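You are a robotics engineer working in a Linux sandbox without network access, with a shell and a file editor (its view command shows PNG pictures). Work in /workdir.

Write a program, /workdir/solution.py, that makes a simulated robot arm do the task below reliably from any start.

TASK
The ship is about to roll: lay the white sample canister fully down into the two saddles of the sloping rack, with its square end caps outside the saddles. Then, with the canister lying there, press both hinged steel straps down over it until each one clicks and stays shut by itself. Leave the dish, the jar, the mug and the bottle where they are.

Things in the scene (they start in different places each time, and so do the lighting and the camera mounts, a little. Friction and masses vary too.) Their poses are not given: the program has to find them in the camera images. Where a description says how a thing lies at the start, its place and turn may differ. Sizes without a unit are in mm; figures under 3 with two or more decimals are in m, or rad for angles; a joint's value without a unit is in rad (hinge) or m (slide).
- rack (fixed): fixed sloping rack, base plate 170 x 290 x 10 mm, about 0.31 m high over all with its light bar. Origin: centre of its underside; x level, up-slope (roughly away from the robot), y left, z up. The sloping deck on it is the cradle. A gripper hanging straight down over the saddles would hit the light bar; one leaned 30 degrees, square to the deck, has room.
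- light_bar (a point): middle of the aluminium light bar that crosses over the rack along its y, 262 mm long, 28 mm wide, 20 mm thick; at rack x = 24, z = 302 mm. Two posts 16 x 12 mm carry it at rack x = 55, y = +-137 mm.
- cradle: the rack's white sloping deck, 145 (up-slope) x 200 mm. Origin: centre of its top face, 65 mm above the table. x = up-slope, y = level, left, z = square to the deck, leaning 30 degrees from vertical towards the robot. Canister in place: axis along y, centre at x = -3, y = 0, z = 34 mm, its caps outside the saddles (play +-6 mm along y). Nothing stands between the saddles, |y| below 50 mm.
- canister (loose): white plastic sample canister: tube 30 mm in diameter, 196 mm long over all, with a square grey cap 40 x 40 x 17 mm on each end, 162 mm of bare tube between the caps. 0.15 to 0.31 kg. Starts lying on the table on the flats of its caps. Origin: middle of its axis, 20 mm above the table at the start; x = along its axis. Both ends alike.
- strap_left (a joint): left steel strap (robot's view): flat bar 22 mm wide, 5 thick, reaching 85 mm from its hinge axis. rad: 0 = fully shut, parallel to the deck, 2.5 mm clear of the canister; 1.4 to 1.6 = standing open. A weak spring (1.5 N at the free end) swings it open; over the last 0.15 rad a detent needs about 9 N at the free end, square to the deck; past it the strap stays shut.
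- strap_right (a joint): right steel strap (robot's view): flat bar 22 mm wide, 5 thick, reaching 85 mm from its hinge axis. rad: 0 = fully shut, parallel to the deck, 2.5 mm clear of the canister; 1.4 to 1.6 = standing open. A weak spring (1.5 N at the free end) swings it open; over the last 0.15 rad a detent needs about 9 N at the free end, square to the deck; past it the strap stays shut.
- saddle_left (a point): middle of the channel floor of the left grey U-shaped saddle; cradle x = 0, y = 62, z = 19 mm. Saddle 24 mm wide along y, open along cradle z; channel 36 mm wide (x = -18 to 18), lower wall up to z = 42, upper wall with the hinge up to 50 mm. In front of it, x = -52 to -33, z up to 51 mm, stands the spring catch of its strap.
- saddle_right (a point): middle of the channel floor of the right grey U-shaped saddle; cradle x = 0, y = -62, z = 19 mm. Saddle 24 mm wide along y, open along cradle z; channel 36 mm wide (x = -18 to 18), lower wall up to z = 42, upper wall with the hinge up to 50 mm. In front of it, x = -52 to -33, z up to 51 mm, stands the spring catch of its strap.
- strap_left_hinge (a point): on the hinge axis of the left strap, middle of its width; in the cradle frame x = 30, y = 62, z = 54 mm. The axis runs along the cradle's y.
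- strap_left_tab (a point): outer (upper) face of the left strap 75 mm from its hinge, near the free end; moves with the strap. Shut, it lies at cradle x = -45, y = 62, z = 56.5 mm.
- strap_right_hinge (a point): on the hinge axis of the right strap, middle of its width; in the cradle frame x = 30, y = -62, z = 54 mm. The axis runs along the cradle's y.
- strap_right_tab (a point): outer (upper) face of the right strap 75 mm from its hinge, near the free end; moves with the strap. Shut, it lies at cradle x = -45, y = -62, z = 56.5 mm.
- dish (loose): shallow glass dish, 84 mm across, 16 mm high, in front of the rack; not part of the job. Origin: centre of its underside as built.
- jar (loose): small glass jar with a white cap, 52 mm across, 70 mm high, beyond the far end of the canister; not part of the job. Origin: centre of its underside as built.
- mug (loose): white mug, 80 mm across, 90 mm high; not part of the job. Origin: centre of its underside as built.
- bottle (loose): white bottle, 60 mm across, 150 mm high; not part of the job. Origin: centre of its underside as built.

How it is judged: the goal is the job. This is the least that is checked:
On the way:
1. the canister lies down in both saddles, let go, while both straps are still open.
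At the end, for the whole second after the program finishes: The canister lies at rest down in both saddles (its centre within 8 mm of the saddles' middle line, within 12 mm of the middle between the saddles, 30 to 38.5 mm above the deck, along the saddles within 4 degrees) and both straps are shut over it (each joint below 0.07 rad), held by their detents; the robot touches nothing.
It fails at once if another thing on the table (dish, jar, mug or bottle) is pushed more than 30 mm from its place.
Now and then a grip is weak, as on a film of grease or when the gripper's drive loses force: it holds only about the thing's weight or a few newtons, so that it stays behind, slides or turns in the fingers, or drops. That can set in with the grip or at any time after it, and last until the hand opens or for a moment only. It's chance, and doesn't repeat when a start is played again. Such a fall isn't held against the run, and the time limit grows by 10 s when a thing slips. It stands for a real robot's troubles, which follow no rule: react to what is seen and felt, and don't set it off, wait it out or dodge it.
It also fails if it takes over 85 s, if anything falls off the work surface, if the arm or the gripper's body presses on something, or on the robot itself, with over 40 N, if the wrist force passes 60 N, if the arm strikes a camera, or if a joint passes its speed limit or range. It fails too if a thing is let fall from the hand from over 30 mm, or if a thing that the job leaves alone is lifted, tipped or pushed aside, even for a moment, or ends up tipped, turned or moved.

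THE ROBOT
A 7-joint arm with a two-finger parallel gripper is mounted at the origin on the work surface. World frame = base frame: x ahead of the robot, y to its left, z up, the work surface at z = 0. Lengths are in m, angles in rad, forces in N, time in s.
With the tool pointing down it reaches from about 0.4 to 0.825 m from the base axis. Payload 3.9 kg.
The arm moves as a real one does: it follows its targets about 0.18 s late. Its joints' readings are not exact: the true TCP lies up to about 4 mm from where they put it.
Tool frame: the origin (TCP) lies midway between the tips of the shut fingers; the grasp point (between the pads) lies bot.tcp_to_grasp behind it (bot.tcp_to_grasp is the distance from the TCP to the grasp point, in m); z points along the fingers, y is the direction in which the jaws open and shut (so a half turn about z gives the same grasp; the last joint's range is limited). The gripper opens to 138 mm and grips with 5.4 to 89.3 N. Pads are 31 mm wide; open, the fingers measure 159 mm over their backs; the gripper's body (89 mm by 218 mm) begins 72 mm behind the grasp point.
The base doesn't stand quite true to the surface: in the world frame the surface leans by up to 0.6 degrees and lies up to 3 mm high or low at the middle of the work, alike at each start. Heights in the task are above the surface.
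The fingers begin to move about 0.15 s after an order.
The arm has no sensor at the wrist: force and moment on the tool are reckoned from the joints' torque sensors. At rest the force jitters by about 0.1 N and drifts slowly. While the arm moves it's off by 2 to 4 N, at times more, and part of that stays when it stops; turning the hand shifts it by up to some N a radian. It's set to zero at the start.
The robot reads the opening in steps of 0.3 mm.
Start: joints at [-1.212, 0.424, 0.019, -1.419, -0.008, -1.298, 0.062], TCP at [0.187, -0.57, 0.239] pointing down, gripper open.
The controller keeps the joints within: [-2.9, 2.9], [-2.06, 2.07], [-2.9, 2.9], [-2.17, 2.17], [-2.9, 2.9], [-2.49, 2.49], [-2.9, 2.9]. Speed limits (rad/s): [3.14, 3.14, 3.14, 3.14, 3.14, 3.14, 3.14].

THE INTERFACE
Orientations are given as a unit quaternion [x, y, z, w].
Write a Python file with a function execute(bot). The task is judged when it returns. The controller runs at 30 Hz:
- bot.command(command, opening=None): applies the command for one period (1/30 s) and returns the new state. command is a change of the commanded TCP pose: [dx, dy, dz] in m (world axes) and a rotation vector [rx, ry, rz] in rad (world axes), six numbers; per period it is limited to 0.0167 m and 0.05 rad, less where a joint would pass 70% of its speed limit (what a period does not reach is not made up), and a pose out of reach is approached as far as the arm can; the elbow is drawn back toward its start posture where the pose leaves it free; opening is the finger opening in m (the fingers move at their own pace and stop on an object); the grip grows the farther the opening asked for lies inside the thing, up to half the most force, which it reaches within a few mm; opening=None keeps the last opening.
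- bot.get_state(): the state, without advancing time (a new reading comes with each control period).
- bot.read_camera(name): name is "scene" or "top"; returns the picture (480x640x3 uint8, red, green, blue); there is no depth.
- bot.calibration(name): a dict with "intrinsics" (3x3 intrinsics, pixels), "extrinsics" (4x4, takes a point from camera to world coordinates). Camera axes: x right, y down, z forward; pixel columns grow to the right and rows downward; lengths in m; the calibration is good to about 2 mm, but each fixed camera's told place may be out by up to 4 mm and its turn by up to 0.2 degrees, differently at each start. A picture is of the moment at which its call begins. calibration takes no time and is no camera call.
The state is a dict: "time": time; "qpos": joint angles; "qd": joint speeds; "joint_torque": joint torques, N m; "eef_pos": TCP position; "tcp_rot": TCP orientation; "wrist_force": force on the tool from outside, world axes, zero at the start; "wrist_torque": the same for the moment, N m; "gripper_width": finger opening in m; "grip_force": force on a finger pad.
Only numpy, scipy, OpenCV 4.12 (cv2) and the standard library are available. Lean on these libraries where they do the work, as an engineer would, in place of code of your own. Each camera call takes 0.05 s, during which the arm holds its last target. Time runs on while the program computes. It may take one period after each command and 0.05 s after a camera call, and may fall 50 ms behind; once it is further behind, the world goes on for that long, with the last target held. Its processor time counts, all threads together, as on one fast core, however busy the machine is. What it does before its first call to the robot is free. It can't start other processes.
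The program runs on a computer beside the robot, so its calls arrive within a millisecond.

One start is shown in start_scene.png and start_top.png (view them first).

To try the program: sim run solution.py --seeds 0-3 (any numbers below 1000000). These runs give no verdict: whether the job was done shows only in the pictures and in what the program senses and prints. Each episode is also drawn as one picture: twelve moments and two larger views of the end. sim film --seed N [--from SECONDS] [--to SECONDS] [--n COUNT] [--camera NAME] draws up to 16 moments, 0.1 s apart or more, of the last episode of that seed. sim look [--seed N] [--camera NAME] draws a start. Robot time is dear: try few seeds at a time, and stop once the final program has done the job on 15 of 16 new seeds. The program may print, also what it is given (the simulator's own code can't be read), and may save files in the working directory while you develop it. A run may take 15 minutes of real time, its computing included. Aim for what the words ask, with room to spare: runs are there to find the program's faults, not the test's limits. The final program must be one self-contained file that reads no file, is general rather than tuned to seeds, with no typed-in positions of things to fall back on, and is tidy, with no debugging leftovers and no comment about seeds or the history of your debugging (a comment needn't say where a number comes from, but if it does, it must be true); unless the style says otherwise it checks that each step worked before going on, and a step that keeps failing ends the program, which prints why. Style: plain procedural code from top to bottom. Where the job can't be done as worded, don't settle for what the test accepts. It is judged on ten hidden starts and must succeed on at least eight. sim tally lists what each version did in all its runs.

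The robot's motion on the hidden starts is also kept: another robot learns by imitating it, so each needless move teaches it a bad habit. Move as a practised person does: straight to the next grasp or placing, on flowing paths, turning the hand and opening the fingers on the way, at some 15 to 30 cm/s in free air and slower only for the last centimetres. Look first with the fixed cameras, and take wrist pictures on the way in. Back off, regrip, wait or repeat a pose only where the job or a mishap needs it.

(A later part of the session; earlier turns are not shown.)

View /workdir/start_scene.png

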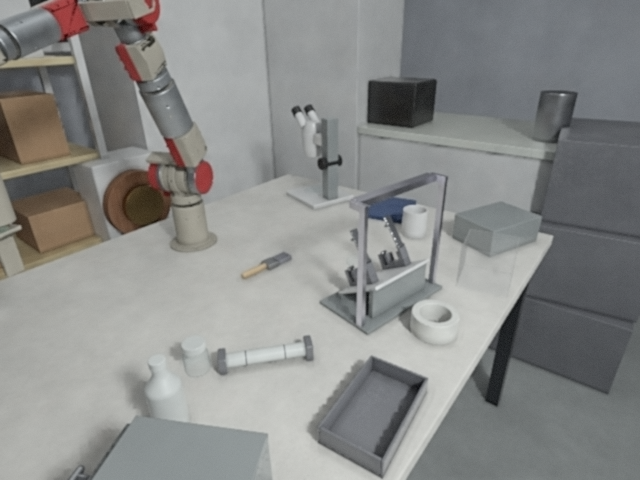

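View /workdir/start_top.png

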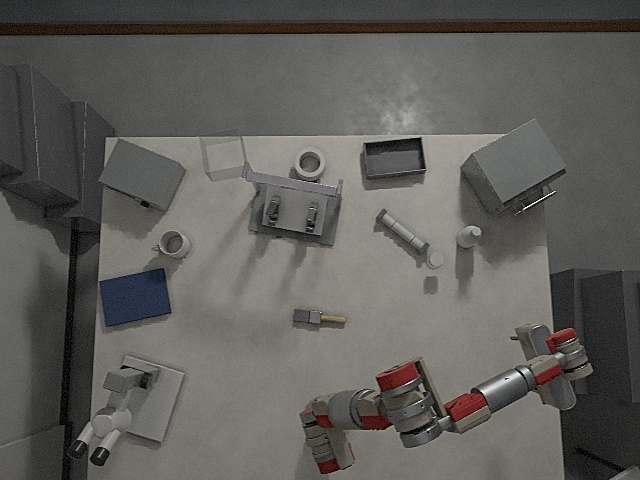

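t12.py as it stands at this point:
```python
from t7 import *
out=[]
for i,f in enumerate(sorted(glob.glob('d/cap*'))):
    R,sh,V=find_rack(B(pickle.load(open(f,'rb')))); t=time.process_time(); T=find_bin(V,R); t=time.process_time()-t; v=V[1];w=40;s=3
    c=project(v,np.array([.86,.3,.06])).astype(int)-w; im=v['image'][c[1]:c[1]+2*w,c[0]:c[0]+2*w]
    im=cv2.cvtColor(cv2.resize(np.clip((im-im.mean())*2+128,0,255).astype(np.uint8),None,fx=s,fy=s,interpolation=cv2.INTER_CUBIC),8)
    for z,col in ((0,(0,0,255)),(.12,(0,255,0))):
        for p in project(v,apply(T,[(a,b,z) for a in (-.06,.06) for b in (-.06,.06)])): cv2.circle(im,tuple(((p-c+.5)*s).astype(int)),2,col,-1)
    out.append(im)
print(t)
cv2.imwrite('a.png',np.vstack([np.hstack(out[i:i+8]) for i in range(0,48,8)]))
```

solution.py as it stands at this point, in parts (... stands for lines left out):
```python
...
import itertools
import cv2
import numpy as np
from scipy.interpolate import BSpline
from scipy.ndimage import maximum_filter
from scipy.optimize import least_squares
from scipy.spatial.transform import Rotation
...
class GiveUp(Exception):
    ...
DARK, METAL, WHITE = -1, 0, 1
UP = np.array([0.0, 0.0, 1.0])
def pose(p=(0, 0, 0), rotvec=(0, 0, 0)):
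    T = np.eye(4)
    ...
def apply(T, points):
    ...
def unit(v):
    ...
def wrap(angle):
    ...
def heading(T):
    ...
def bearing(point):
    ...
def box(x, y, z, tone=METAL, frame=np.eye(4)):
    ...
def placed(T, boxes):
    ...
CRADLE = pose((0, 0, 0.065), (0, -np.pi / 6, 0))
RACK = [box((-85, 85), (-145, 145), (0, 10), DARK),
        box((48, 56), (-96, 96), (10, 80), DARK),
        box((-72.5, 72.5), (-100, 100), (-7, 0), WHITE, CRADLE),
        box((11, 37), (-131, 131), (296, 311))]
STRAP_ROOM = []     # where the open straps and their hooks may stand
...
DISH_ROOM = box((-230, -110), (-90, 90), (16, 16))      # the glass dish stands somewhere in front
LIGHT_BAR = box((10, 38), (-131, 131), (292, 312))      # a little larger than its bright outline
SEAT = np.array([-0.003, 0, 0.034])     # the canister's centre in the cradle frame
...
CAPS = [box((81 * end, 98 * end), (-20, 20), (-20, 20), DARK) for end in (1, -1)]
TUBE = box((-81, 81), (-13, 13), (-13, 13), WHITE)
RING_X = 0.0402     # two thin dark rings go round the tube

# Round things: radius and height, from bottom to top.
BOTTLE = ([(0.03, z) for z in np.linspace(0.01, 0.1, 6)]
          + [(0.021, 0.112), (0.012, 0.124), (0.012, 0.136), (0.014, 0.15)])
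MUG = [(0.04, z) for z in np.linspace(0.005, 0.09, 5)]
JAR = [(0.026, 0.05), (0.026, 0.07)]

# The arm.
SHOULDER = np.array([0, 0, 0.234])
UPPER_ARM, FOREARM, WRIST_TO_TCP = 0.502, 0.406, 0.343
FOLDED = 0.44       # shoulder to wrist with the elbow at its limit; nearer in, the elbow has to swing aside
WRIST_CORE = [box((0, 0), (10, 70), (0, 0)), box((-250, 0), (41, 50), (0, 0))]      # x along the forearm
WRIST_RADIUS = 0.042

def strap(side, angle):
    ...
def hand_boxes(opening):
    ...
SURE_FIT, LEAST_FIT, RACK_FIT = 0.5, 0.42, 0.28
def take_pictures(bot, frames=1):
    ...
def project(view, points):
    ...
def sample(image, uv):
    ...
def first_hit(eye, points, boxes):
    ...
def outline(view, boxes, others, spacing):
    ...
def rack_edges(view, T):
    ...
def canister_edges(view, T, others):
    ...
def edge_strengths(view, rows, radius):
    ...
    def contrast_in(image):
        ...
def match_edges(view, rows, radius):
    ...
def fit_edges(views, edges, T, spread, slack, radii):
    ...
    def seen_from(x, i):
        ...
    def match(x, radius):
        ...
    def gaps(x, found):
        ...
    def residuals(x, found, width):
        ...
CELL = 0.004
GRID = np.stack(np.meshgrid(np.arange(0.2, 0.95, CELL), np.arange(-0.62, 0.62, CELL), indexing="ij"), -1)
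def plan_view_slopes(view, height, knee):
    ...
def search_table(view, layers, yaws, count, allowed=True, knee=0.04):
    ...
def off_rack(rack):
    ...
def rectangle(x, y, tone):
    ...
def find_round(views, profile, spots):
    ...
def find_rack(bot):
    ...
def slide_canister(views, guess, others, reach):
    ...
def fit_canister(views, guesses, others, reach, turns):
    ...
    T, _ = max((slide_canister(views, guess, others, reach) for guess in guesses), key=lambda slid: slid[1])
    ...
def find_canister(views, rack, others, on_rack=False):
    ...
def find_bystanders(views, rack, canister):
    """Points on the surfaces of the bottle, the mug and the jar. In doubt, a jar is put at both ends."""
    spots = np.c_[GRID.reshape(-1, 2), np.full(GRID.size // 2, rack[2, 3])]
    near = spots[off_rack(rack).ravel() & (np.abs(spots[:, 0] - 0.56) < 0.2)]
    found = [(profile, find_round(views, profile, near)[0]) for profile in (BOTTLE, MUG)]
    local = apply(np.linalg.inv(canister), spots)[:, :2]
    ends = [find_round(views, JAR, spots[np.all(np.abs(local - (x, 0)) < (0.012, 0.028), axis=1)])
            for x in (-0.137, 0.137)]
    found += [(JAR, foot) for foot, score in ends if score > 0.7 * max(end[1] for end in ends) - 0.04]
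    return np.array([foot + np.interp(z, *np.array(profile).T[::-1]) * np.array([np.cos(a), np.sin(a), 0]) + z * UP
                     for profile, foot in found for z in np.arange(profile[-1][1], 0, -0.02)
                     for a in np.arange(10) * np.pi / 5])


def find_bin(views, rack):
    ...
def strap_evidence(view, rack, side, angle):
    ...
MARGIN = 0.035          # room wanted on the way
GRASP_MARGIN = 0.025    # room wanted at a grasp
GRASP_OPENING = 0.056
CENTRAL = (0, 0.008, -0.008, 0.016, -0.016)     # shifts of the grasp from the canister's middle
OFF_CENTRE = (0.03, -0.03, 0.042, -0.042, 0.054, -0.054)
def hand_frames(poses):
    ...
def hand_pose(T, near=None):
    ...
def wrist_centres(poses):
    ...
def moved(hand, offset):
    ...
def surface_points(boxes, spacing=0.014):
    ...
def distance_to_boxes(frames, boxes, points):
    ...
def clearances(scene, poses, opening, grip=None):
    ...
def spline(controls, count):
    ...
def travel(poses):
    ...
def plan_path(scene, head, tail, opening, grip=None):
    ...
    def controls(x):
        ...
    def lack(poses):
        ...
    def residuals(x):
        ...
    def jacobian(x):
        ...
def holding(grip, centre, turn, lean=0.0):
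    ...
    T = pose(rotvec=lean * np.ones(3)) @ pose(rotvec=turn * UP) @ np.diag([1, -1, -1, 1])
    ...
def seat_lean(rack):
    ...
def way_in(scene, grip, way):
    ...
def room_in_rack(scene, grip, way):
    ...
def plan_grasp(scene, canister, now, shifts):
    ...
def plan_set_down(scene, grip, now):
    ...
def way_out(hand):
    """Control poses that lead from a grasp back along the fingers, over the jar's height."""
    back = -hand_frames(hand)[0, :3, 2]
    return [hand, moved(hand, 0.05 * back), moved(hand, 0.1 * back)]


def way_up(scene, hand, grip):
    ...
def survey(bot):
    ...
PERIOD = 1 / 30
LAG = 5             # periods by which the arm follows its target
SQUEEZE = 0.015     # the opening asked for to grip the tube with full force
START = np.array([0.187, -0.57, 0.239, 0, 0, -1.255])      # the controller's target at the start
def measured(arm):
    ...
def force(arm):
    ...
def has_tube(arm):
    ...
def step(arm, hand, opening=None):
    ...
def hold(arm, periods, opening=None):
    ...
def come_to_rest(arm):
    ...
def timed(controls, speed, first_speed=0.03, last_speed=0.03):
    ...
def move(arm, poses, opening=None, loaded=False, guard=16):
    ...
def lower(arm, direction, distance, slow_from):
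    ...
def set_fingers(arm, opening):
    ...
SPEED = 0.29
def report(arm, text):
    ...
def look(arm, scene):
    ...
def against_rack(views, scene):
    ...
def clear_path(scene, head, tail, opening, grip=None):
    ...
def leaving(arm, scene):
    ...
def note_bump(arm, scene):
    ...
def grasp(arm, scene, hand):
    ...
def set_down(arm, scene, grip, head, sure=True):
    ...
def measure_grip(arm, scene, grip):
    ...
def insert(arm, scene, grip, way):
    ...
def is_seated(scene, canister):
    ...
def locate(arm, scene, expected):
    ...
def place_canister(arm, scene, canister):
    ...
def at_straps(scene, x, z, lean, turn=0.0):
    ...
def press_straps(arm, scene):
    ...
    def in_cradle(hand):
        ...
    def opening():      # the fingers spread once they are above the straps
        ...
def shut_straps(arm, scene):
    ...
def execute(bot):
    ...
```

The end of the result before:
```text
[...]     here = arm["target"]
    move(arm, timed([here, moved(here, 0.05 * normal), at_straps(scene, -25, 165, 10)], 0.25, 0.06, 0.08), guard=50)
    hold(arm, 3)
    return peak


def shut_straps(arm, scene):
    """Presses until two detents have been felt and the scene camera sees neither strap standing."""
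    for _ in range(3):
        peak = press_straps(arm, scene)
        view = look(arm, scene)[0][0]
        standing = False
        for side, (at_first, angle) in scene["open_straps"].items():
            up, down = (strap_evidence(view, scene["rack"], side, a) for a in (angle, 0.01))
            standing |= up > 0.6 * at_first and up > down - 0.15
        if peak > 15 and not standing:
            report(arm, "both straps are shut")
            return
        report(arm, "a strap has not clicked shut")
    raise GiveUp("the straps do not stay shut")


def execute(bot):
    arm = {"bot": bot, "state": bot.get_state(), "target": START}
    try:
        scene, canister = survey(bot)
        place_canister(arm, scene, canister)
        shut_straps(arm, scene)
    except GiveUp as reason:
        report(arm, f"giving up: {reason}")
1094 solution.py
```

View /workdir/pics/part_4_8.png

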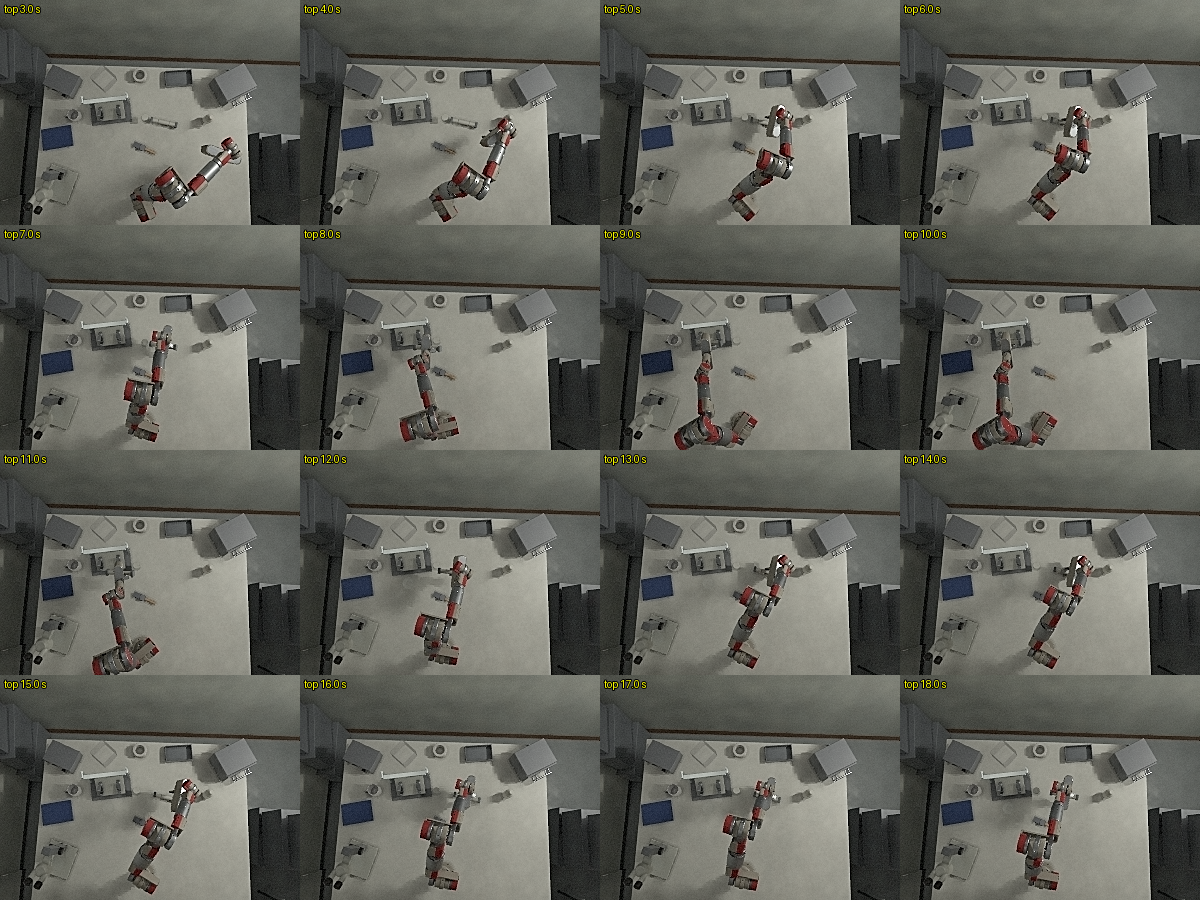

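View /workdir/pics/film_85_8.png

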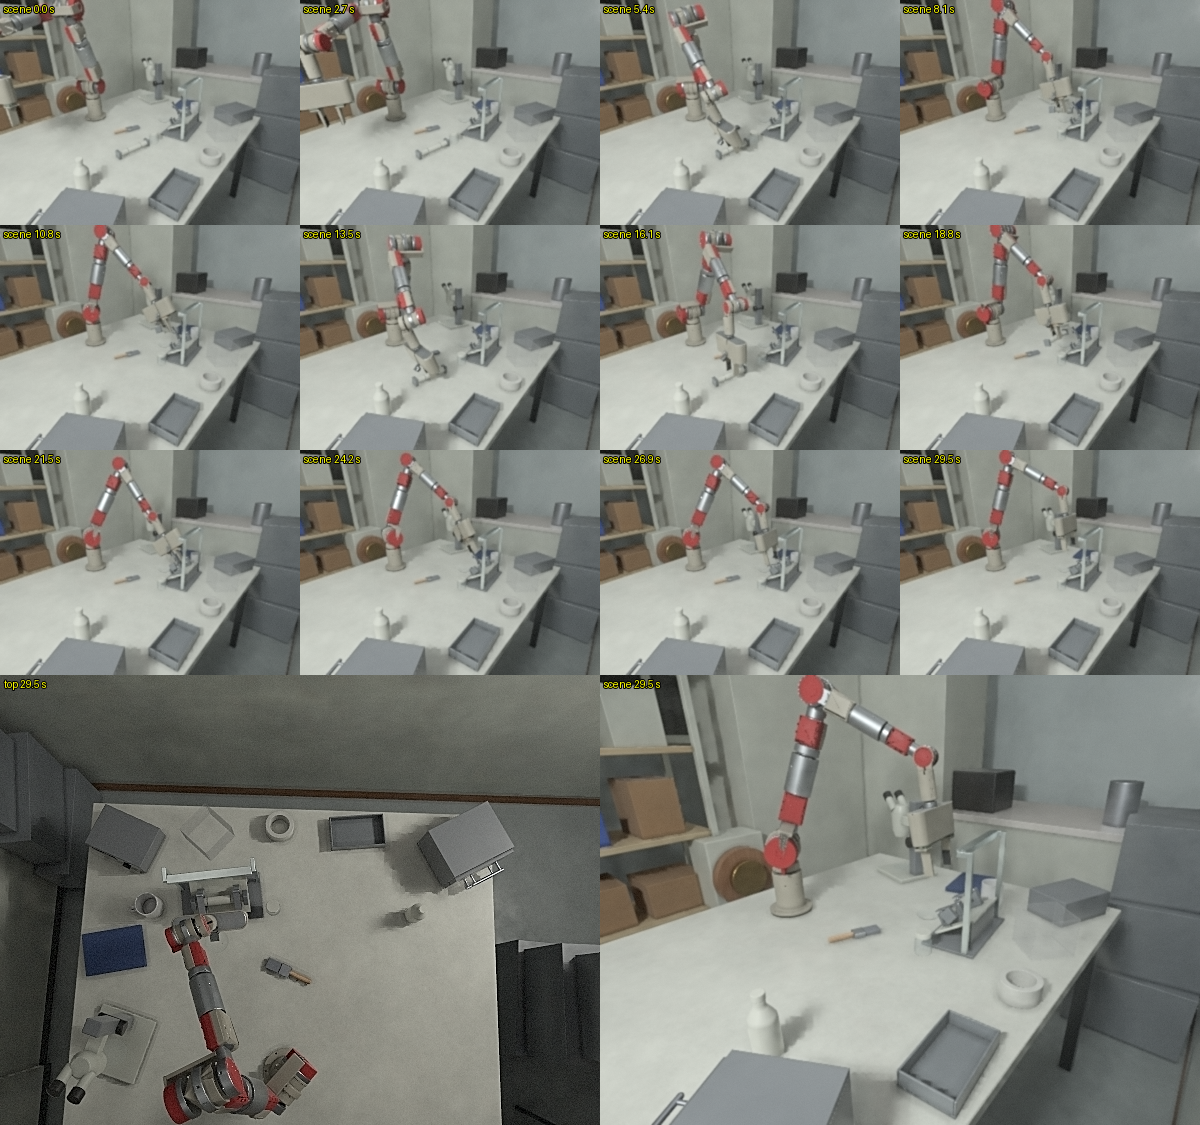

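```bash
cd /workdir && cat > cmp.py <<'E'
import pickle,sys,cv2,numpy as np
log,pics,keep=pickle.load(open('d/run_%s.pkl'%sys.argv[1],'rb'))
print([(n,round(log[k-1][0]['time'],1) if k else 0) for n,_,_,k in pics])
tops=[p for p in pics if p[0]=='top']; sc=[p for p in pics if p[0]=='scene']
rows=[]
for L,(x0,x1,y0,y1) in ((tops,(150,470,130,370)),(sc,(200,520,160,400))):
    idx=[0]+list(range(2,len(L)))
    rows.append([cv2.resize(L[i][1][y0:y1,x0:x1],None,fx=1.5,fy=1.5) for i in idx])
n=len(rows[0]); 
im=np.vstack([np.hstack([rows[0][i],rows[1][i]]) for i in range(n)])
cv2.imwrite('cmp.png',im[:,:,::-1]); print(keep['can'],keep['scene']['rack'])
E
python3 cmp.py 8
```

View /workdir/cmp.png

```text
[('scene', 0), ('scene', 0), ('top', 0), ('top', 0), ('scene', 9.4), ('top', 9.4), ('scene', 14.0), ('top', 14.0), ('scene', 20.5), ('top', 20.5), ('scene', 22.9), ('top', 22.9), ('scene', 28.1), ('top', 28.1)]
[[ 1.83609987e-01 -9.82999166e-01  1.09837427e-04  5.28378006e-01]
 [ 9.82998941e-01  1.83610020e-01  6.65879326e-04 -1.33109809e-01]
 [-6.74726074e-04 -1.42920198e-05  9.99999772e-01  1.48256606e-02]
 [ 0.00000000e+00  0.00000000e+00  0.00000000e+00  1.00000000e+00]] [[ 9.89771093e-01 -1.42597785e-01 -4.36531662e-03  5.98558734e-01]
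 [ 1.42601588e-01  9.89780006e-01  5.71216073e-04  2.50635654e-01]
 [ 4.23924897e-03 -1.18787424e-03  9.99990309e-01 -5.80601220e-03]
 [ 0.00000000e+00  0.00000000e+00  0.00000000e+00  1.00000000e+00]]
```

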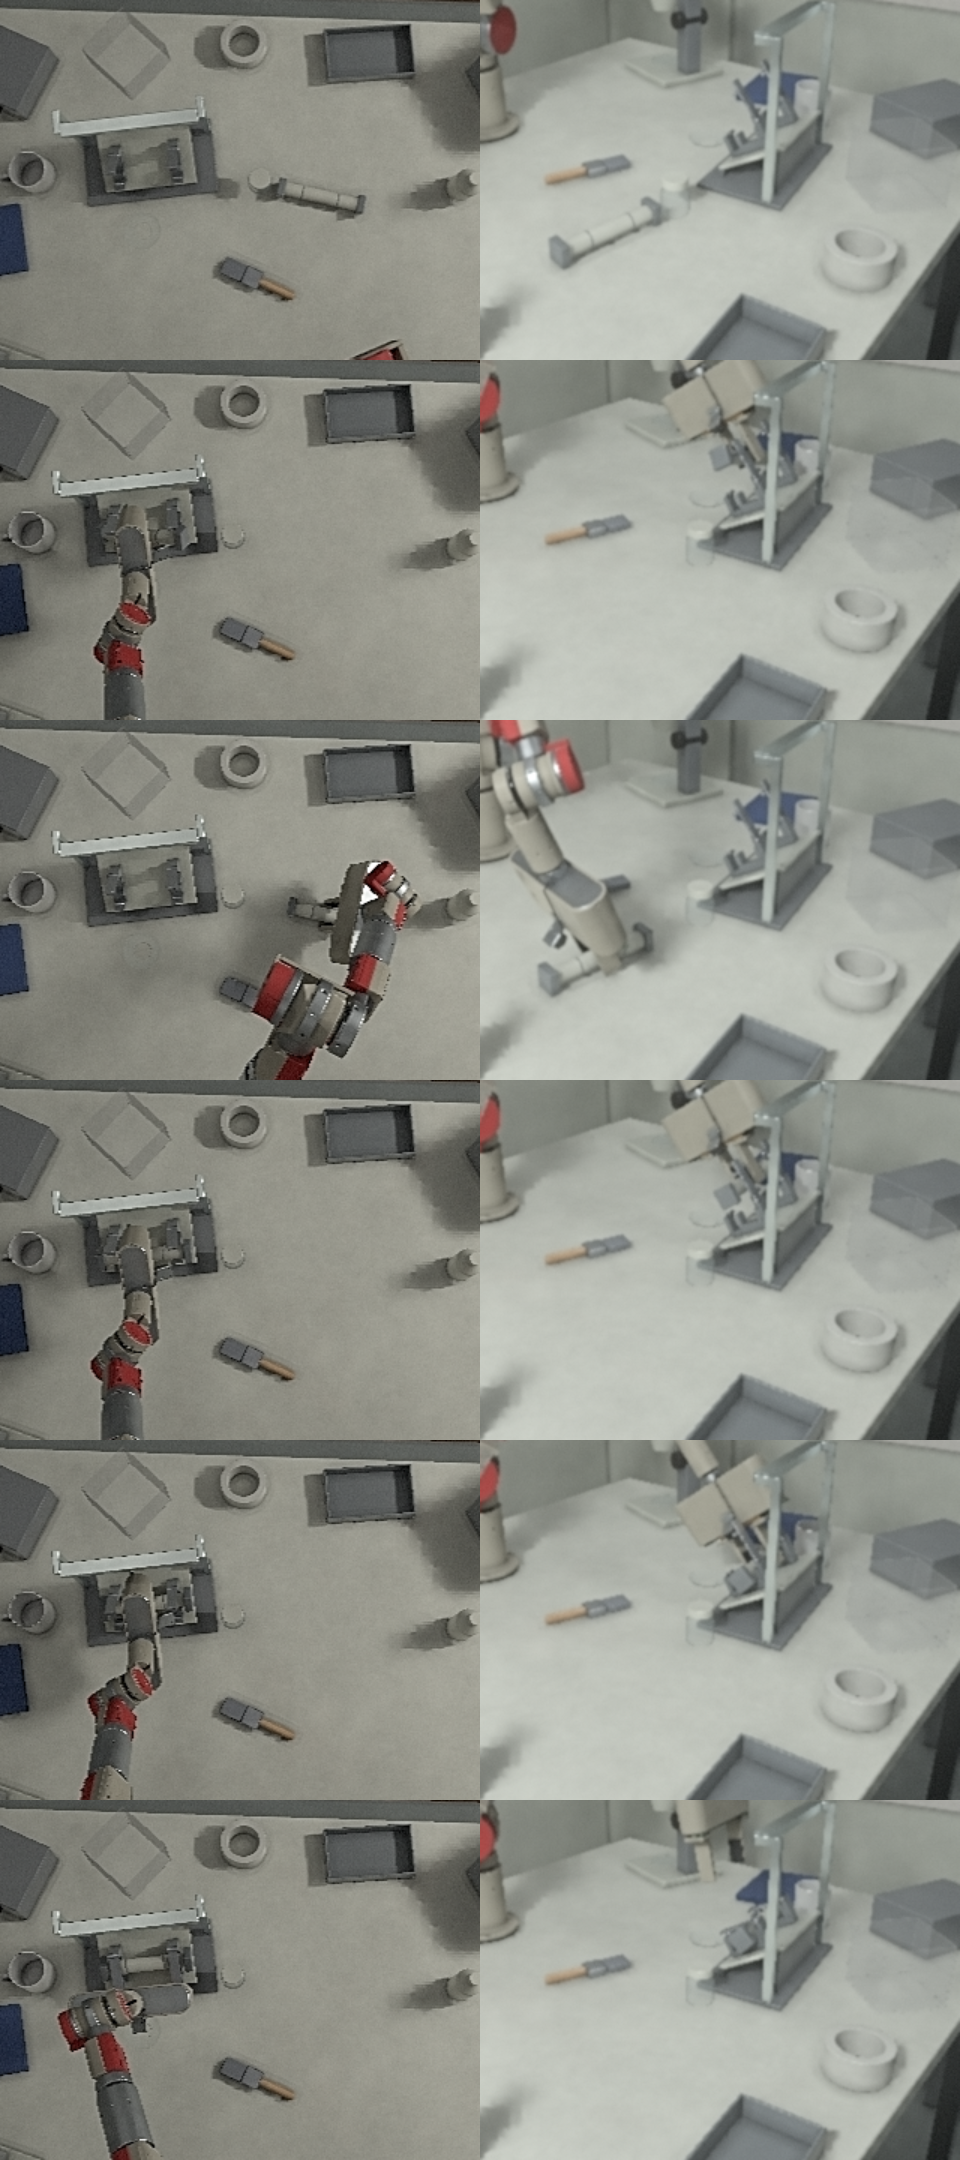

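```bash
cd /workdir && cat t11.py; cat ed.py; sed -n 1,40p t7.py
```

```text
from t7 import *
import solution as S
S.print=lambda *a:None
for i,f in enumerate(sorted(glob.glob('d/cap*'))):
    t=time.process_time(); b=B(pickle.load(open(f,'rb')));sc,C=survey(b); h,g,way,room=plan_grasp(sc,C,START,sc['placeable']); up=way_up(sc,h,g)
    p1,l1=plan_path(sc,[START],way_out(h)[::-1],.056); p2,l2=plan_path(sc,up,way_in(sc,g,way)[:2],.03,g); t=time.process_time()-t
    st=lambda P:np.linalg.norm(wrist_centres(P)-SHOULDER,axis=1)
    P1,P2=timed(p1,.29),timed(p2,.29); r={}
    def mv(arm,P,*a,**k):
        if not r:
            L=apply(np.linalg.inv(sc['rack']@CRADLE),P[:,:3]); hi=dict(sc,points=sc['points'][sc['points'][:,2]>.25]); r['bar']=clearances(hi,P,.117)[:,0].min(); r['st']=st(P).min(); r['T']=len(P)/30
        raise StopIteration
    S.move=mv
    try: press_straps({'target':way_in(sc,g,way)[-1]},sc)
    except StopIteration: pass
    fit=find_canister(sc['first_views'],sc['rack'],placed(sc['rack'],RACK))[1]
    print(i,'fit %.2f t %.1f'%(fit,t),'room %.0f'%(room*1e3),'lack %.0f %.0f'%(l1*1e3,l2*1e3),'T %.1f %.1f'%(len(P1)/30,len(P2)/30),'stretch %.2f %.2f %.2f'%(st(P1).min(),st(P2[:len(P2)*2//3]).min(),st(P2).min()),(clearances(sc,P1,.056).min(0)*1e3).astype(int)[:2],(clearances(sc,P2[25:],.03,g).min(0)*1e3).astype(int)[[0,1,3]],'zmax %.2f'%P2[:,2].max(),{k:round(float(v),3) for k,v in r.items()},np.round(C[:3,3],3))
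s=open('solution.py').read()
def rep(a,b):
    global s
    assert a in s,a; s=s.replace(a,b)
def cut(a,b,new):
    global s
    i=s.index(a); j=s.index(b,i) if b else len(s); s=s[:i]+new+s[j:]
def save(): open('solution.py','w').write(s)
import pickle,glob,time,sys
from solution import *
np.set_printoptions(precision=3,suppress=True,linewidth=200)
class B:
    tcp_to_grasp=.0115
    def __init__(s,d): s.d=d; s.k=0
    def read_camera(s,n): s.k+=1; return s.d[n][s.k%4]
    def calibration(s,n): return {k:v.copy() for k,v in s.d[n+'_cal'].items()}
if __name__=='__main__':
  print(len(RACK_POINTS))
  PL=[];now=np.array([.195,-.569,.232,0,0,-1.243])
  for i,f in enumerate(sorted(glob.glob('d/cap*'))):
    t=time.process_time(); sc,C=survey(B(pickle.load(open(f,'rb')))); t1=time.process_time()
    h,g,way,room=plan_grasp(sc,C,now,CENTRAL)
    if room<.014:
        r=plan_grasp(sc,C,now,OFF_CENTRE); print('  off',r[3],r[1][:3,3],np.degrees(r[0][3:]),plan_path(sc,[now],way_out(r[0])[::-1],.056)[1],free_spot(sc,C)[:3,3]-C[:3,3])
    t2=time.process_time()
    p1,l1=plan_path(sc,[now],way_out(h)[::-1],.056); p2,l2=plan_path(sc,way_out(h),way_in(sc,g,way)[:2],.03,g); t3=time.process_time()
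    ev=[max((round(strap_evidence(sc['views'][0],sc['rack'],s,a),2),round(a,2)) for a in np.arange(1.3,1.7,.02)) for s in (1,-1)]
    print(i,'lean %.0f tilt %.0f shift %.0f room %.0f rack %.0f | turns %.0f %.0f| lack %.0f %.0f len %.2f %.2f | t %.2f %.2f %.2f'%(np.degrees(sc['lean']),np.degrees(np.hypot(*h[3:5])),-g[0,3]*1e3,room*1e3,room_in_rack(sc,g,way)*1e3,np.degrees(h[5]-now[5]),np.degrees(p2[-1][5]-h[5]),l1*1e3,l2*1e3,travel(spline(p1,50)*(1,1,1,0,0,0))[-1],travel(spline(p2,50)*(1,1,1,0,0,0))[-1],t1-t,t2-t1,t3-t2),(clearances(sc,spline(p1,90),.056).min(0)*1e3).astype(int)[:3],(clearances(sc,spline(p2,90),.03,g)[15:].min(0)*1e3).astype(int));PL.append((sc,p1,p2,g))

  ims=[]
  for sc,p1,p2,g in PL:
    im=np.full((230,330,3),255,np.uint8); f=lambda p:(int(180-p[1]*280),int(250-p[0]*280))
    for p in sc['points']: cv2.circle(im,f(p),0,(0,0,0) if p[2]>.12 else (170,170,170))
    for pp,c in ((p1,(255,0,0)),(p2,(0,0,255))):
        P=spline(pp,60); cv2.polylines(im,[np.array([f(p) for p in P])],False,c)
        for T in hand_frames(P[::6]): cv2.line(im,f(apply(T,(0,.109,-.12))),f(apply(T,(0,-.109,-.12))),tuple(max(k,170) for k in c))
    ims.append(im)
  cv2.imwrite('a.png',np.vstack([np.hstack(ims[i:i+6]) for i in range(0,48,6)]))
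```

```bash
cd /workdir && export OMP_NUM_THREADS=1 && cat > t12.py <<'E'
from t7 import *
import solution as S
S.print=lambda *a:None
R=[]
for i,f in enumerate(sorted(glob.glob('d/cap*'))):
    b=B(pickle.load(open(f,'rb')));sc,C=survey(b); h,g,way,room=plan_grasp(sc,C,START,sc['placeable']); up=way_up(sc,h,g)
    p2,l2=plan_path(sc,up,way_in(sc,g,way)[:2],.03,g); P=timed(p2,.29)
    pts=sc['points']; L=apply(np.linalg.inv(C),pts); jar=pts[(np.abs(np.abs(L[:,0])-.137)<.04)&(np.abs(L[:,1])<.056)&(pts[:,2]<sc['rack'][2,3]+.0705)]
    F=hand_frames(P)@g
    r=[distance_to_boxes(F@pose(rotvec=(0,s,0)),CAPS+[TUBE],jar).min()*1e3 for s in (0,.4,-.4)]
    flat=F.copy(); flat[:,2,3]=0.05; over=(distance_to_boxes(flat,CAPS+[TUBE],jar)<0.005)
    R.append([r[0],min(r[1:]),len(P)/30,over.sum()/30,l2*1e3,P[:,2].max()])
    print(i,np.round(R[-1],2), 'z over jar',np.round(F[over,2,3].min(),3) if over.any() else None)
R=np.array(R); print(R.mean(0),(R[:,1]<2).sum())
E
python3 t12.py
```

```text
0 [19.16 20.85  3.63  0.    4.95  0.13] z over jar None
1 [10.43 12.39  3.53  0.    0.72  0.15] z over jar None
2 [12.88 -0.84  3.47  0.77  1.39  0.13] z over jar 0.12
3 [ 8.82 -6.26  3.5   0.47  1.8   0.16] z over jar 0.101
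4 [17.64 19.61  3.07  0.    0.92  0.14] z over jar None
5 [13.9  16.36  3.2   0.    0.05  0.13] z over jar None
6 [20.06 21.11  3.53  0.    4.11  0.13] z over jar None
7 [12.85 12.8   2.97  0.    0.65  0.13] z over jar None
8 [14.95 -0.92  2.77  0.87  0.08  0.12] z over jar 0.114
9 [18.89 20.12  4.5   0.    1.97  0.17] z over jar None
10 [15.39  4.4   3.83  0.67  2.12  0.14] z over jar 0.117
11 [12.66 14.56  3.03  0.    0.66  0.15] z over jar None
12 [16.12 18.17  3.3   0.    0.31  0.12] z over jar None
13 [10.69 12.64  3.23  0.    0.47  0.16] z over jar None
14 [12.46 14.55  2.7   0.    0.81  0.16] z over jar None
15 [ 8.09 10.46  3.87  0.    1.52  0.12] z over jar None
16 [14.85 16.9   3.03  0.    0.05  0.13] z over jar None
17 [7.74 7.7  3.87 0.   1.39 0.16] z over jar None
18 [19.46 -4.7   4.13  0.97  0.88  0.12] z over jar 0.112
19 [12.94 14.92  3.63  0.    1.03  0.2 ] z over jar None
20 [6.16 8.43 3.73 0.   1.41 0.13] z over jar None
21 [14.55 16.59  3.13  0.    2.05  0.19] z over jar None
22 [ 9.22 10.83  3.33  0.4   3.02  0.13] z over jar 0.125
23 [ 9.22 11.13  2.97  0.    0.86  0.22] z over jar None
24 [17.09 -5.01  3.97  0.97  2.18  0.12] z over jar 0.111
25 [13.35 15.07  2.6   0.    2.89  0.13] z over jar None
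26 [10.69 12.76  2.47  0.    0.    0.12] z over jar None
27 [20.06 -1.36  3.43  0.87  1.42  0.15] z over jar 0.124
28 [18.07 19.45  3.23  0.    1.39  0.19] z over jar None
29 [18.01 19.46  3.23  0.    2.1   0.14] z over jar None
30 [17.5  13.83  3.57  0.97  1.3   0.14] z over jar 0.128
31 [15.37 17.2   3.1   0.    0.52  0.13] z over jar None
32 [3.5  3.56 2.53 0.67 0.26 0.16] z over jar 0.018
33 [ 9.42 11.92  2.87  0.    0.48  0.17] z over jar None
34 [19.4  20.86  3.    0.    0.59  0.13] z over jar None
35 [9.09 6.32 2.93 0.23 0.63 0.16] z over jar 0.115
36 [14.   15.67  3.33  0.    1.16  0.17] z over jar None
37 [17.13 18.88  3.1   0.    0.72  0.17] z over jar None
38 [11.99 13.33  3.17  0.    1.15  0.16] z over jar None
39 [6.81 9.63 3.07 0.   0.47 0.13] z over jar None
40 [12.27 14.09  2.7   0.    0.32  0.17] z over jar None
41 [14.44 16.28  2.9   0.    0.51  0.13] z over jar None
42 [10.74 11.97  3.03  0.    0.21  0.14] z over jar None
43 [10.4  12.76  2.87  0.    0.19  0.13] z over jar None
44 [21.49 -6.72  3.57  0.67  0.25  0.12] z over jar 0.111
45 [20.03 13.    3.67  0.6   1.1   0.16] z over jar 0.129
46 [20.48 21.66  3.17  0.    0.33  0.13] z over jar None
47 [16.51 18.19  3.3   0.    0.14  0.15] z over jar None
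[13.895 11.763  3.266  0.19   1.115  0.146] 7
```

```bash
cd /workdir && export OMP_NUM_THREADS=1 && python3 t11.py > before.txt; python3 - <<'E'
from ed import *
rep('''JAR = [(0.026, 0.05), (0.026, 0.07)]
''','''JAR = [(0.026, 0.05), (0.026, 0.07)]
JAR_ROOM = JAR + [(0.026, 0.11)]        # with headroom for a canister that sags at one end
''')
rep('found += [(JAR, foot) for','found += [(JAR_ROOM, foot) for')
rep('''back along the fingers, over the jar's height.''','''back along the fingers.''')
save()
E
python3 t12.py | grep -v None; python3 t11.py > after.txt; diff <(cut -d' ' -f1,6- before.txt) <(cut -d' ' -f1,6- after.txt) | cut -c1-130
```

```text
2 [12.88 14.77  3.6   0.83  2.12  0.17] z over jar 0.161
3 [11.94 12.29  3.67  0.33  2.45  0.16] z over jar 0.15
8 [14.95 16.59  2.8   0.43  0.84  0.17] z over jar 0.143
10 [15.39 17.14  3.87  0.37  1.92  0.15] z over jar 0.156
18 [19.46 21.14  4.3   0.47  2.17  0.14] z over jar 0.153
22 [ 9.22 11.32  3.4   0.37  1.88  0.15] z over jar 0.155
24 [17.09 18.99  4.13  0.43  1.    0.16] z over jar 0.155
27 [20.06 21.87  3.5   0.47  1.16  0.17] z over jar 0.163
30 [17.5  19.12  3.6   0.93  0.99  0.15] z over jar 0.151
32 [3.5  3.56 2.53 0.67 0.26 0.16] z over jar 0.018
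44 [21.49 22.67  3.7   0.4   1.74  0.16] z over jar 0.153
45 [22.85 22.96  3.8   0.57  2.64  0.17] z over jar 0.17
[14.023 15.63   3.295  0.131  1.206  0.153] 0
1,4c1,4
< 0 room 89 lack 0 5 T 3.3 3.6 stretch 0.59 0.45 0.44 [95 89] [ 27 127   9] zmax 0.13 {'bar': 0.026, 'st': 0.432, 'T': 3.333} [ 0.
< 1 room 75 lack 0 1 T 4.2 3.5 stretch 0.48 0.47 0.47 [ 37 133] [ 28 172  10] zmax 0.15 {'bar': 0.026, 'st': 0.477, 'T': 3.267} [0
< 2 room 27 lack 0 1 T 3.0 3.5 stretch 0.64 0.47 0.47 [ 27 181] [ 24 172  10] zmax 0.13 {'bar': 0.026, 'st': 0.467, 'T': 3.267} [ 
< 3 room 3 lack 3 2 T 4.4 3.5 stretch 0.47 0.45 0.42 [ 1 69] [ 18 152  10] zmax 0.16 {'bar': 0.013, 'st': 0.416, 'T': 3.467} [0.67
---
> 0 room 89 lack 0 3 T 3.3 3.7 stretch 0.59 0.46 0.44 [89 89] [ 28 136  10] zmax 0.15 {'bar': 0.026, 'st': 0.432, 'T': 3.333} [ 0.
> 1 room 75 lack 0 4 T 4.2 3.5 stretch 0.48 0.47 0.47 [ 37 133] [ 28 172  10] zmax 0.13 {'bar': 0.026, 'st': 0.477, 'T': 3.267} [0
> 2 room 27 lack 0 2 T 3.0 3.6 stretch 0.64 0.48 0.47 [ 27 181] [ 24 215  10] zmax 0.17 {'bar': 0.026, 'st': 0.467, 'T': 3.267} [ 
> 3 room 3 lack 2 2 T 4.4 3.7 stretch 0.47 0.44 0.42 [ 0 69] [ 18 158  10] zmax 0.16 {'bar': 0.013, 'st': 0.416, 'T': 3.467} [0.67
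8,9c8,9
< 7 room 61 lack 0 1 T 4.0 3.0 stretch 0.53 0.48 0.48 [ 60 215] [ 28 193  10] zmax 0.13 {'bar': 0.026, 'st': 0.483, 'T': 3.267} [0
< 8 room 92 lack 0 0 T 3.8 2.8 stretch 0.56 0.46 0.45 [ 92 159] [ 28 185  10] zmax 0.12 {'bar': 0.026, 'st': 0.446, 'T': 3.267} [ 
---
> 7 room 55 lack 0 0 T 4.0 3.0 stretch 0.53 0.48 0.48 [ 54 215] [ 28 193  10] zmax 0.14 {'bar': 0.026, 'st': 0.483, 'T': 3.267} [0
> 8 room 86 lack 0 1 T 3.8 2.8 stretch 0.56 0.47 0.45 [ 85 159] [ 28 227  10] zmax 0.17 {'bar': 0.026, 'st': 0.446, 'T': 3.267} [ 
11,23c11,23
< 10 room 58 lack 0 2 T 3.5 3.8 stretch 0.63 0.47 0.47 [ 58 120] [ 28 129  10] zmax 0.14 {'bar': 0.026, 'st': 0.472, 'T': 3.267} [
< 11 room 56 lack 0 1 T 3.7 3.0 stretch 0.53 0.47 0.47 [ 56 224] [ 29 170  10] zmax 0.15 {'bar': 0.026, 'st': 0.481, 'T': 3.267} [
< 12 room 92 lack 0 0 T 4.1 3.3 stretch 0.48 0.45 0.43 [ 81 233] [ 28 189  10] zmax 0.12 {'bar': 0.026, 'st': 0.422, 'T': 3.533} [
< 13 room 68 lack 2 0 T 4.5 3.2 stretch 0.49 0.43 0.40 [ 32 194] [ 18 195  10] zmax 0.16 {'bar': 0.013, 'st': 0.399, 'T': 3.733} [
< 14 room 56 lack 0 1 T 3.7 2.7 stretch 0.54 0.49 0.49 [ 35 123] [ 28 159  10] zmax 0.16 {'bar': 0.026, 'st': 0.512, 'T': 3.267} [
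< 15 room 85 lack 0 2 T 2.8 3.9 stretch 0.63 0.47 0.47 [ 85 215] [ 28 146  10] zmax 0.12 {'bar': 0.026, 'st': 0.466, 'T': 3.267} [
< 16 room 58 lack 0 0 T 4.0 3.0 stretch 0.49 0.47 0.47 [ 57 240] [ 28 190  10] zmax 0.13 {'bar': 0.026, 'st': 0.479, 'T': 3.267} [
< 17 room 67 lack 0 1 T 3.7 3.9 stretch 0.63 0.42 0.39 [64 86] [ 18 133   9] zmax 0.16 {'bar': 0.014, 'st': 0.381, 'T': 4.433} [ 0
< 18 room 76 lack 0 1 T 4.6 4.1 stretch 0.50 0.46 0.42 [ 34 190] [ 18 174   9] zmax 0.12 {'bar': 0.013, 'st': 0.416, 'T': 3.5} [0.
< 19 room 90 lack 0 1 T 4.4 3.6 stretch 0.55 0.47 0.45 [ 50 187] [ 29 193  10] zmax 0.20 {'bar': 0.026, 'st': 0.443, 'T': 3.267} [
< 20 room 73 lack 2 1 T 4.3 3.7 stretch 0.47 0.45 0.42 [ 31 112] [ 29 178  10] zmax 0.13 {'bar': 0.026, 'st': 0.413, 'T': 3.667} [
< 21 room 91 lack 0 2 T 3.7 3.1 stretch 0.56 0.47 0.47 [ 91 123] [ 28 158  10] zmax 0.19 {'bar': 0.026, 'st': 0.466, 'T': 3.267} [
< 22 room 5 lack 3 3 T 4.5 3.3 stretch 0.47 0.47 0.45 [ 1 78] [  7 170  10] zmax 0.13 {'bar': 0.026, 'st': 0.447, 'T': 3.267} [0.6
---
> 10 room 51 lack 0 2 T 3.5 3.9 stretch 0.63 0.47 0.47 [ 50 120] [ 27 165  10] zmax 0.15 {'bar': 0.026, 'st': 0.472, 'T': 3.267} [
> 11 room 48 lack 0 1 T 3.7 3.0 stretch 0.53 0.47 0.47 [ 37 224] [ 29 170  10] zmax 0.15 {'bar': 0.026, 'st': 0.481, 'T': 3.267} [
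> 12 room 87 lack 0 1 T 4.1 3.3 stretch 0.48 0.46 0.43 [ 69 233] [ 28 189  10] zmax 0.12 {'bar': 0.026, 'st': 0.422, 'T': 3.533} [
> 13 room 65 lack 2 0 T 4.5 3.2 stretch 0.49 0.43 0.40 [ 32 194] [ 18 195  10] zmax 0.16 {'bar': 0.013, 'st': 0.399, 'T': 3.733} [
> 14 room 48 lack 0 1 T 3.7 2.7 stretch 0.54 0.49 0.49 [ 35 123] [ 28 159  10] zmax 0.16 {'bar': 0.026, 'st': 0.512, 'T': 3.267} [
> 15 room 79 lack 0 2 T 2.8 3.9 stretch 0.63 0.47 0.47 [ 72 215] [ 28 171   9] zmax 0.13 {'bar': 0.026, 'st': 0.466, 'T': 3.267} [
> 16 room 51 lack 0 0 T 4.0 3.0 stretch 0.49 0.47 0.47 [ 51 240] [ 28 190  10] zmax 0.13 {'bar': 0.026, 'st': 0.479, 'T': 3.267} [
> 17 room 60 lack 0 1 T 3.7 3.9 stretch 0.63 0.42 0.39 [34 86] [ 18 132   9] zmax 0.16 {'bar': 0.014, 'st': 0.381, 'T': 4.433} [ 0
> 18 room 71 lack 1 2 T 4.7 4.3 stretch 0.52 0.46 0.42 [ 34 211] [ 18 174   9] zmax 0.14 {'bar': 0.013, 'st': 0.416, 'T': 3.5} [0.
> 19 room 84 lack 0 1 T 4.4 3.6 stretch 0.55 0.47 0.45 [ 50 187] [ 29 193  10] zmax 0.20 {'bar': 0.026, 'st': 0.443, 'T': 3.267} [
> 20 room 73 lack 2 3 T 4.3 3.8 stretch 0.47 0.45 0.42 [ 31 112] [ 29 181  10] zmax 0.13 {'bar': 0.026, 'st': 0.413, 'T': 3.667} [
> 21 room 85 lack 0 2 T 3.7 3.1 stretch 0.56 0.47 0.47 [ 85 123] [ 28 158  10] zmax 0.19 {'bar': 0.026, 'st': 0.466, 'T': 3.267} [
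> 22 room 5 lack 3 2 T 4.5 3.4 stretch 0.50 0.47 0.45 [ 0 78] [ 10 183  10] zmax 0.15 {'bar': 0.026, 'st': 0.447, 'T': 3.267} [0.6
25,26c25,26
< 24 room 59 lack 0 2 T 4.5 4.0 stretch 0.49 0.45 0.42 [ 44 193] [ 28 165   9] zmax 0.12 {'bar': 0.026, 'st': 0.42, 'T': 3.533} [0
< 25 room 57 lack 0 3 T 3.5 2.6 stretch 0.53 0.47 0.45 [56 72] [ 28 138  10] zmax 0.13 {'bar': 0.026, 'st': 0.449, 'T': 3.267} [ 0
---
> 24 room 53 lack 2 1 T 4.6 4.1 stretch 0.51 0.45 0.42 [ 33 228] [ 26 190   9] zmax 0.16 {'bar': 0.026, 'st': 0.42, 'T': 3.533} [0
> 25 room 49 lack 0 1 T 3.5 2.6 stretch 0.53 0.46 0.45 [34 72] [ 28 160  10] zmax 0.16 {'bar': 0.026, 'st': 0.449, 'T': 3.267} [ 0
28,38c28,38
< 27 room 22 lack 1 1 T 4.3 3.4 stretch 0.47 0.44 0.42 [ 18 172] [ 19 193  10] zmax 0.15 {'bar': 0.016, 'st': 0.412, 'T': 3.567} [
< 28 room 61 lack 0 1 T 4.1 3.2 stretch 0.61 0.46 0.45 [ 61 130] [ 28 147   9] zmax 0.19 {'bar': 0.026, 'st': 0.444, 'T': 3.267} [
< 29 room 61 lack 0 2 T 3.7 3.2 stretch 0.62 0.44 0.42 [ 60 154] [ 28 141   9] zmax 0.14 {'bar': 0.026, 'st': 0.414, 'T': 3.6} [ 0
< 30 room 60 lack 0 1 T 3.3 3.6 stretch 0.59 0.46 0.45 [60 80] [ 28 150   9] zmax 0.14 {'bar': 0.026, 'st': 0.447, 'T': 3.267} [ 0
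< 31 room 87 lack 0 1 T 4.0 3.1 stretch 0.57 0.47 0.47 [ 32 191] [ 28 189  10] zmax 0.13 {'bar': 0.026, 'st': 0.5, 'T': 3.267} [0.
< 32 room 47 lack 0 0 T 3.8 2.5 stretch 0.54 0.48 0.46 [ 34 148] [ 29 192  10] zmax 0.16 {'bar': 0.026, 'st': 0.459, 'T': 3.267} [
< 33 room 53 lack 1 0 T 4.2 2.9 stretch 0.47 0.45 0.43 [ 33 152] [ 29 180  10] zmax 0.17 {'bar': 0.026, 'st': 0.421, 'T': 3.567} [
< 34 room 96 lack 0 1 T 3.4 3.0 stretch 0.64 0.47 0.47 [ 52 143] [ 29 152  10] zmax 0.13 {'bar': 0.026, 'st': 0.461, 'T': 3.267} [
< 35 room 52 lack 0 1 T 3.7 2.9 stretch 0.51 0.47 0.47 [ 51 193] [ 26 189  10] zmax 0.16 {'bar': 0.026, 'st': 0.534, 'T': 3.267} [
< 36 room 72 lack 0 1 T 3.7 3.3 stretch 0.63 0.44 0.42 [ 65 141] [ 18 148   9] zmax 0.17 {'bar': 0.014, 'st': 0.41, 'T': 3.533} [ 
< 37 room 93 lack 0 1 T 3.8 3.1 stretch 0.47 0.47 0.45 [ 35 181] [ 29 186  10] zmax 0.17 {'bar': 0.026, 'st': 0.45, 'T': 3.267} [0
---
> 27 room 22 lack 1 1 T 4.3 3.5 stretch 0.47 0.44 0.42 [ 18 172] [ 19 193  10] zmax 0.17 {'bar': 0.016, 'st': 0.412, 'T': 3.567} [
> 28 room 54 lack 0 1 T 4.1 3.2 stretch 0.61 0.46 0.45 [ 49 130] [ 28 140   9] zmax 0.19 {'bar': 0.026, 'st': 0.444, 'T': 3.267} [
> 29 room 54 lack 0 2 T 3.7 3.2 stretch 0.62 0.44 0.42 [ 33 154] [ 28 143   9] zmax 0.14 {'bar': 0.026, 'st': 0.414, 'T': 3.6} [ 0
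> 30 room 53 lack 0 1 T 3.3 3.6 stretch 0.59 0.46 0.45 [52 80] [ 28 157   9] zmax 0.15 {'bar': 0.026, 'st': 0.447, 'T': 3.267} [ 0
> 31 room 86 lack 0 1 T 4.0 3.1 stretch 0.57 0.47 0.47 [ 32 191] [ 28 189  10] zmax 0.13 {'bar': 0.026, 'st': 0.5, 'T': 3.267} [0.
> 32 room 40 lack 0 0 T 3.8 2.5 stretch 0.54 0.48 0.46 [ 34 148] [ 29 192  10] zmax 0.16 {'bar': 0.026, 'st': 0.459, 'T': 3.267} [
> 33 room 45 lack 1 0 T 4.2 2.9 stretch 0.47 0.45 0.43 [ 33 152] [ 29 180  10] zmax 0.17 {'bar': 0.026, 'st': 0.421, 'T': 3.567} [
> 34 room 90 lack 0 0 T 3.4 3.1 stretch 0.64 0.49 0.47 [ 34 143] [ 29 175  10] zmax 0.16 {'bar': 0.026, 'st': 0.461, 'T': 3.267} [
> 35 room 45 lack 0 1 T 3.7 3.0 stretch 0.51 0.47 0.47 [ 42 193] [ 26 189  10] zmax 0.17 {'bar': 0.026, 'st': 0.534, 'T': 3.267} [
> 36 room 66 lack 0 1 T 3.8 3.4 stretch 0.63 0.45 0.42 [ 34 141] [ 18 149   9] zmax 0.17 {'bar': 0.014, 'st': 0.41, 'T': 3.533} [ 
> 37 room 88 lack 0 1 T 3.8 3.1 stretch 0.47 0.47 0.45 [ 35 181] [ 29 191  10] zmax 0.16 {'bar': 0.026, 'st': 0.45, 'T': 3.267} [0
40c40
< 39 room 64 lack 1 0 T 4.1 3.1 stretch 0.47 0.43 0.41 [ 33 172] [ 18 183  10] zmax 0.13 {'bar': 0.014, 'st': 0.403, 'T': 3.667} [
---
> 39 room 58 lack 1 0 T 4.1 3.1 stretch 0.47 0.43 0.41 [ 33 172] [ 18 183  10] zmax 0.13 {'bar': 0.014, 'st': 0.403, 'T': 3.667} [
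42,43c42,43
< 41 room 58 lack 0 1 T 3.9 2.9 stretch 0.61 0.47 0.46 [ 57 230] [ 28 173  10] zmax 0.13 {'bar': 0.026, 'st': 0.45, 'T': 3.267} [ 
< 42 room 89 lack 0 0 T 3.3 3.0 stretch 0.53 0.44 0.42 [89 97] [ 29 171  10] zmax 0.14 {'bar': 0.026, 'st': 0.413, 'T': 3.7} [ 0.5
---
> 41 room 50 lack 0 1 T 3.9 2.9 stretch 0.61 0.47 0.46 [ 50 230] [ 28 173  10] zmax 0.13 {'bar': 0.026, 'st': 0.45, 'T': 3.267} [ 
> 42 room 81 lack 0 0 T 3.3 3.0 stretch 0.53 0.44 0.42 [81 97] [ 29 171  10] zmax 0.14 {'bar': 0.026, 'st': 0.413, 'T': 3.7} [ 0.5
45,48c45,48
< 44 room 35 lack 0 0 T 3.1 3.6 stretch 0.66 0.44 0.41 [ 34 224] [ 17 148  10] zmax 0.12 {'bar': 0.015, 'st': 0.409, 'T': 3.6} [ 0
< 45 room 44 lack 0 1 T 3.3 3.7 stretch 0.64 0.43 0.40 [39 43] [ 18 132  10] zmax 0.16 {'bar': 0.014, 'st': 0.39, 'T': 4.067} [ 0.
< 46 room 80 lack 0 0 T 3.1 3.2 stretch 0.60 0.44 0.41 [79 79] [ 18 139  10] zmax 0.13 {'bar': 0.018, 'st': 0.405, 'T': 3.667} [ 0
< 47 room 59 lack 0 0 T 3.3 3.3 stretch 0.65 0.47 0.47 [ 59 220] [ 26 204  10] zmax 0.15 {'bar': 0.026, 'st': 0.495, 'T': 3.267} [
---
> 44 room 35 lack 0 2 T 3.1 3.7 stretch 0.66 0.44 0.41 [ 34 224] [ 17 179  10] zmax 0.16 {'bar': 0.015, 'st': 0.409, 'T': 3.6} [ 0
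> 45 room 44 lack 1 3 T 3.3 3.8 stretch 0.64 0.43 0.40 [34 43] [ 17 153   9] zmax 0.17 {'bar': 0.014, 'st': 0.39, 'T': 4.067} [ 0.
> 46 room 75 lack 0 0 T 3.1 3.2 stretch 0.60 0.44 0.41 [75 79] [ 18 139  10] zmax 0.13 {'bar': 0.018, 'st': 0.405, 'T': 3.667} [ 0
> 47 room 52 lack 0 1 T 3.3 3.2 stretch 0.65 0.47 0.47 [ 34 220] [ 26 159  10] zmax 0.13 {'bar': 0.026, 'st': 0.495, 'T': 3.267} [
```

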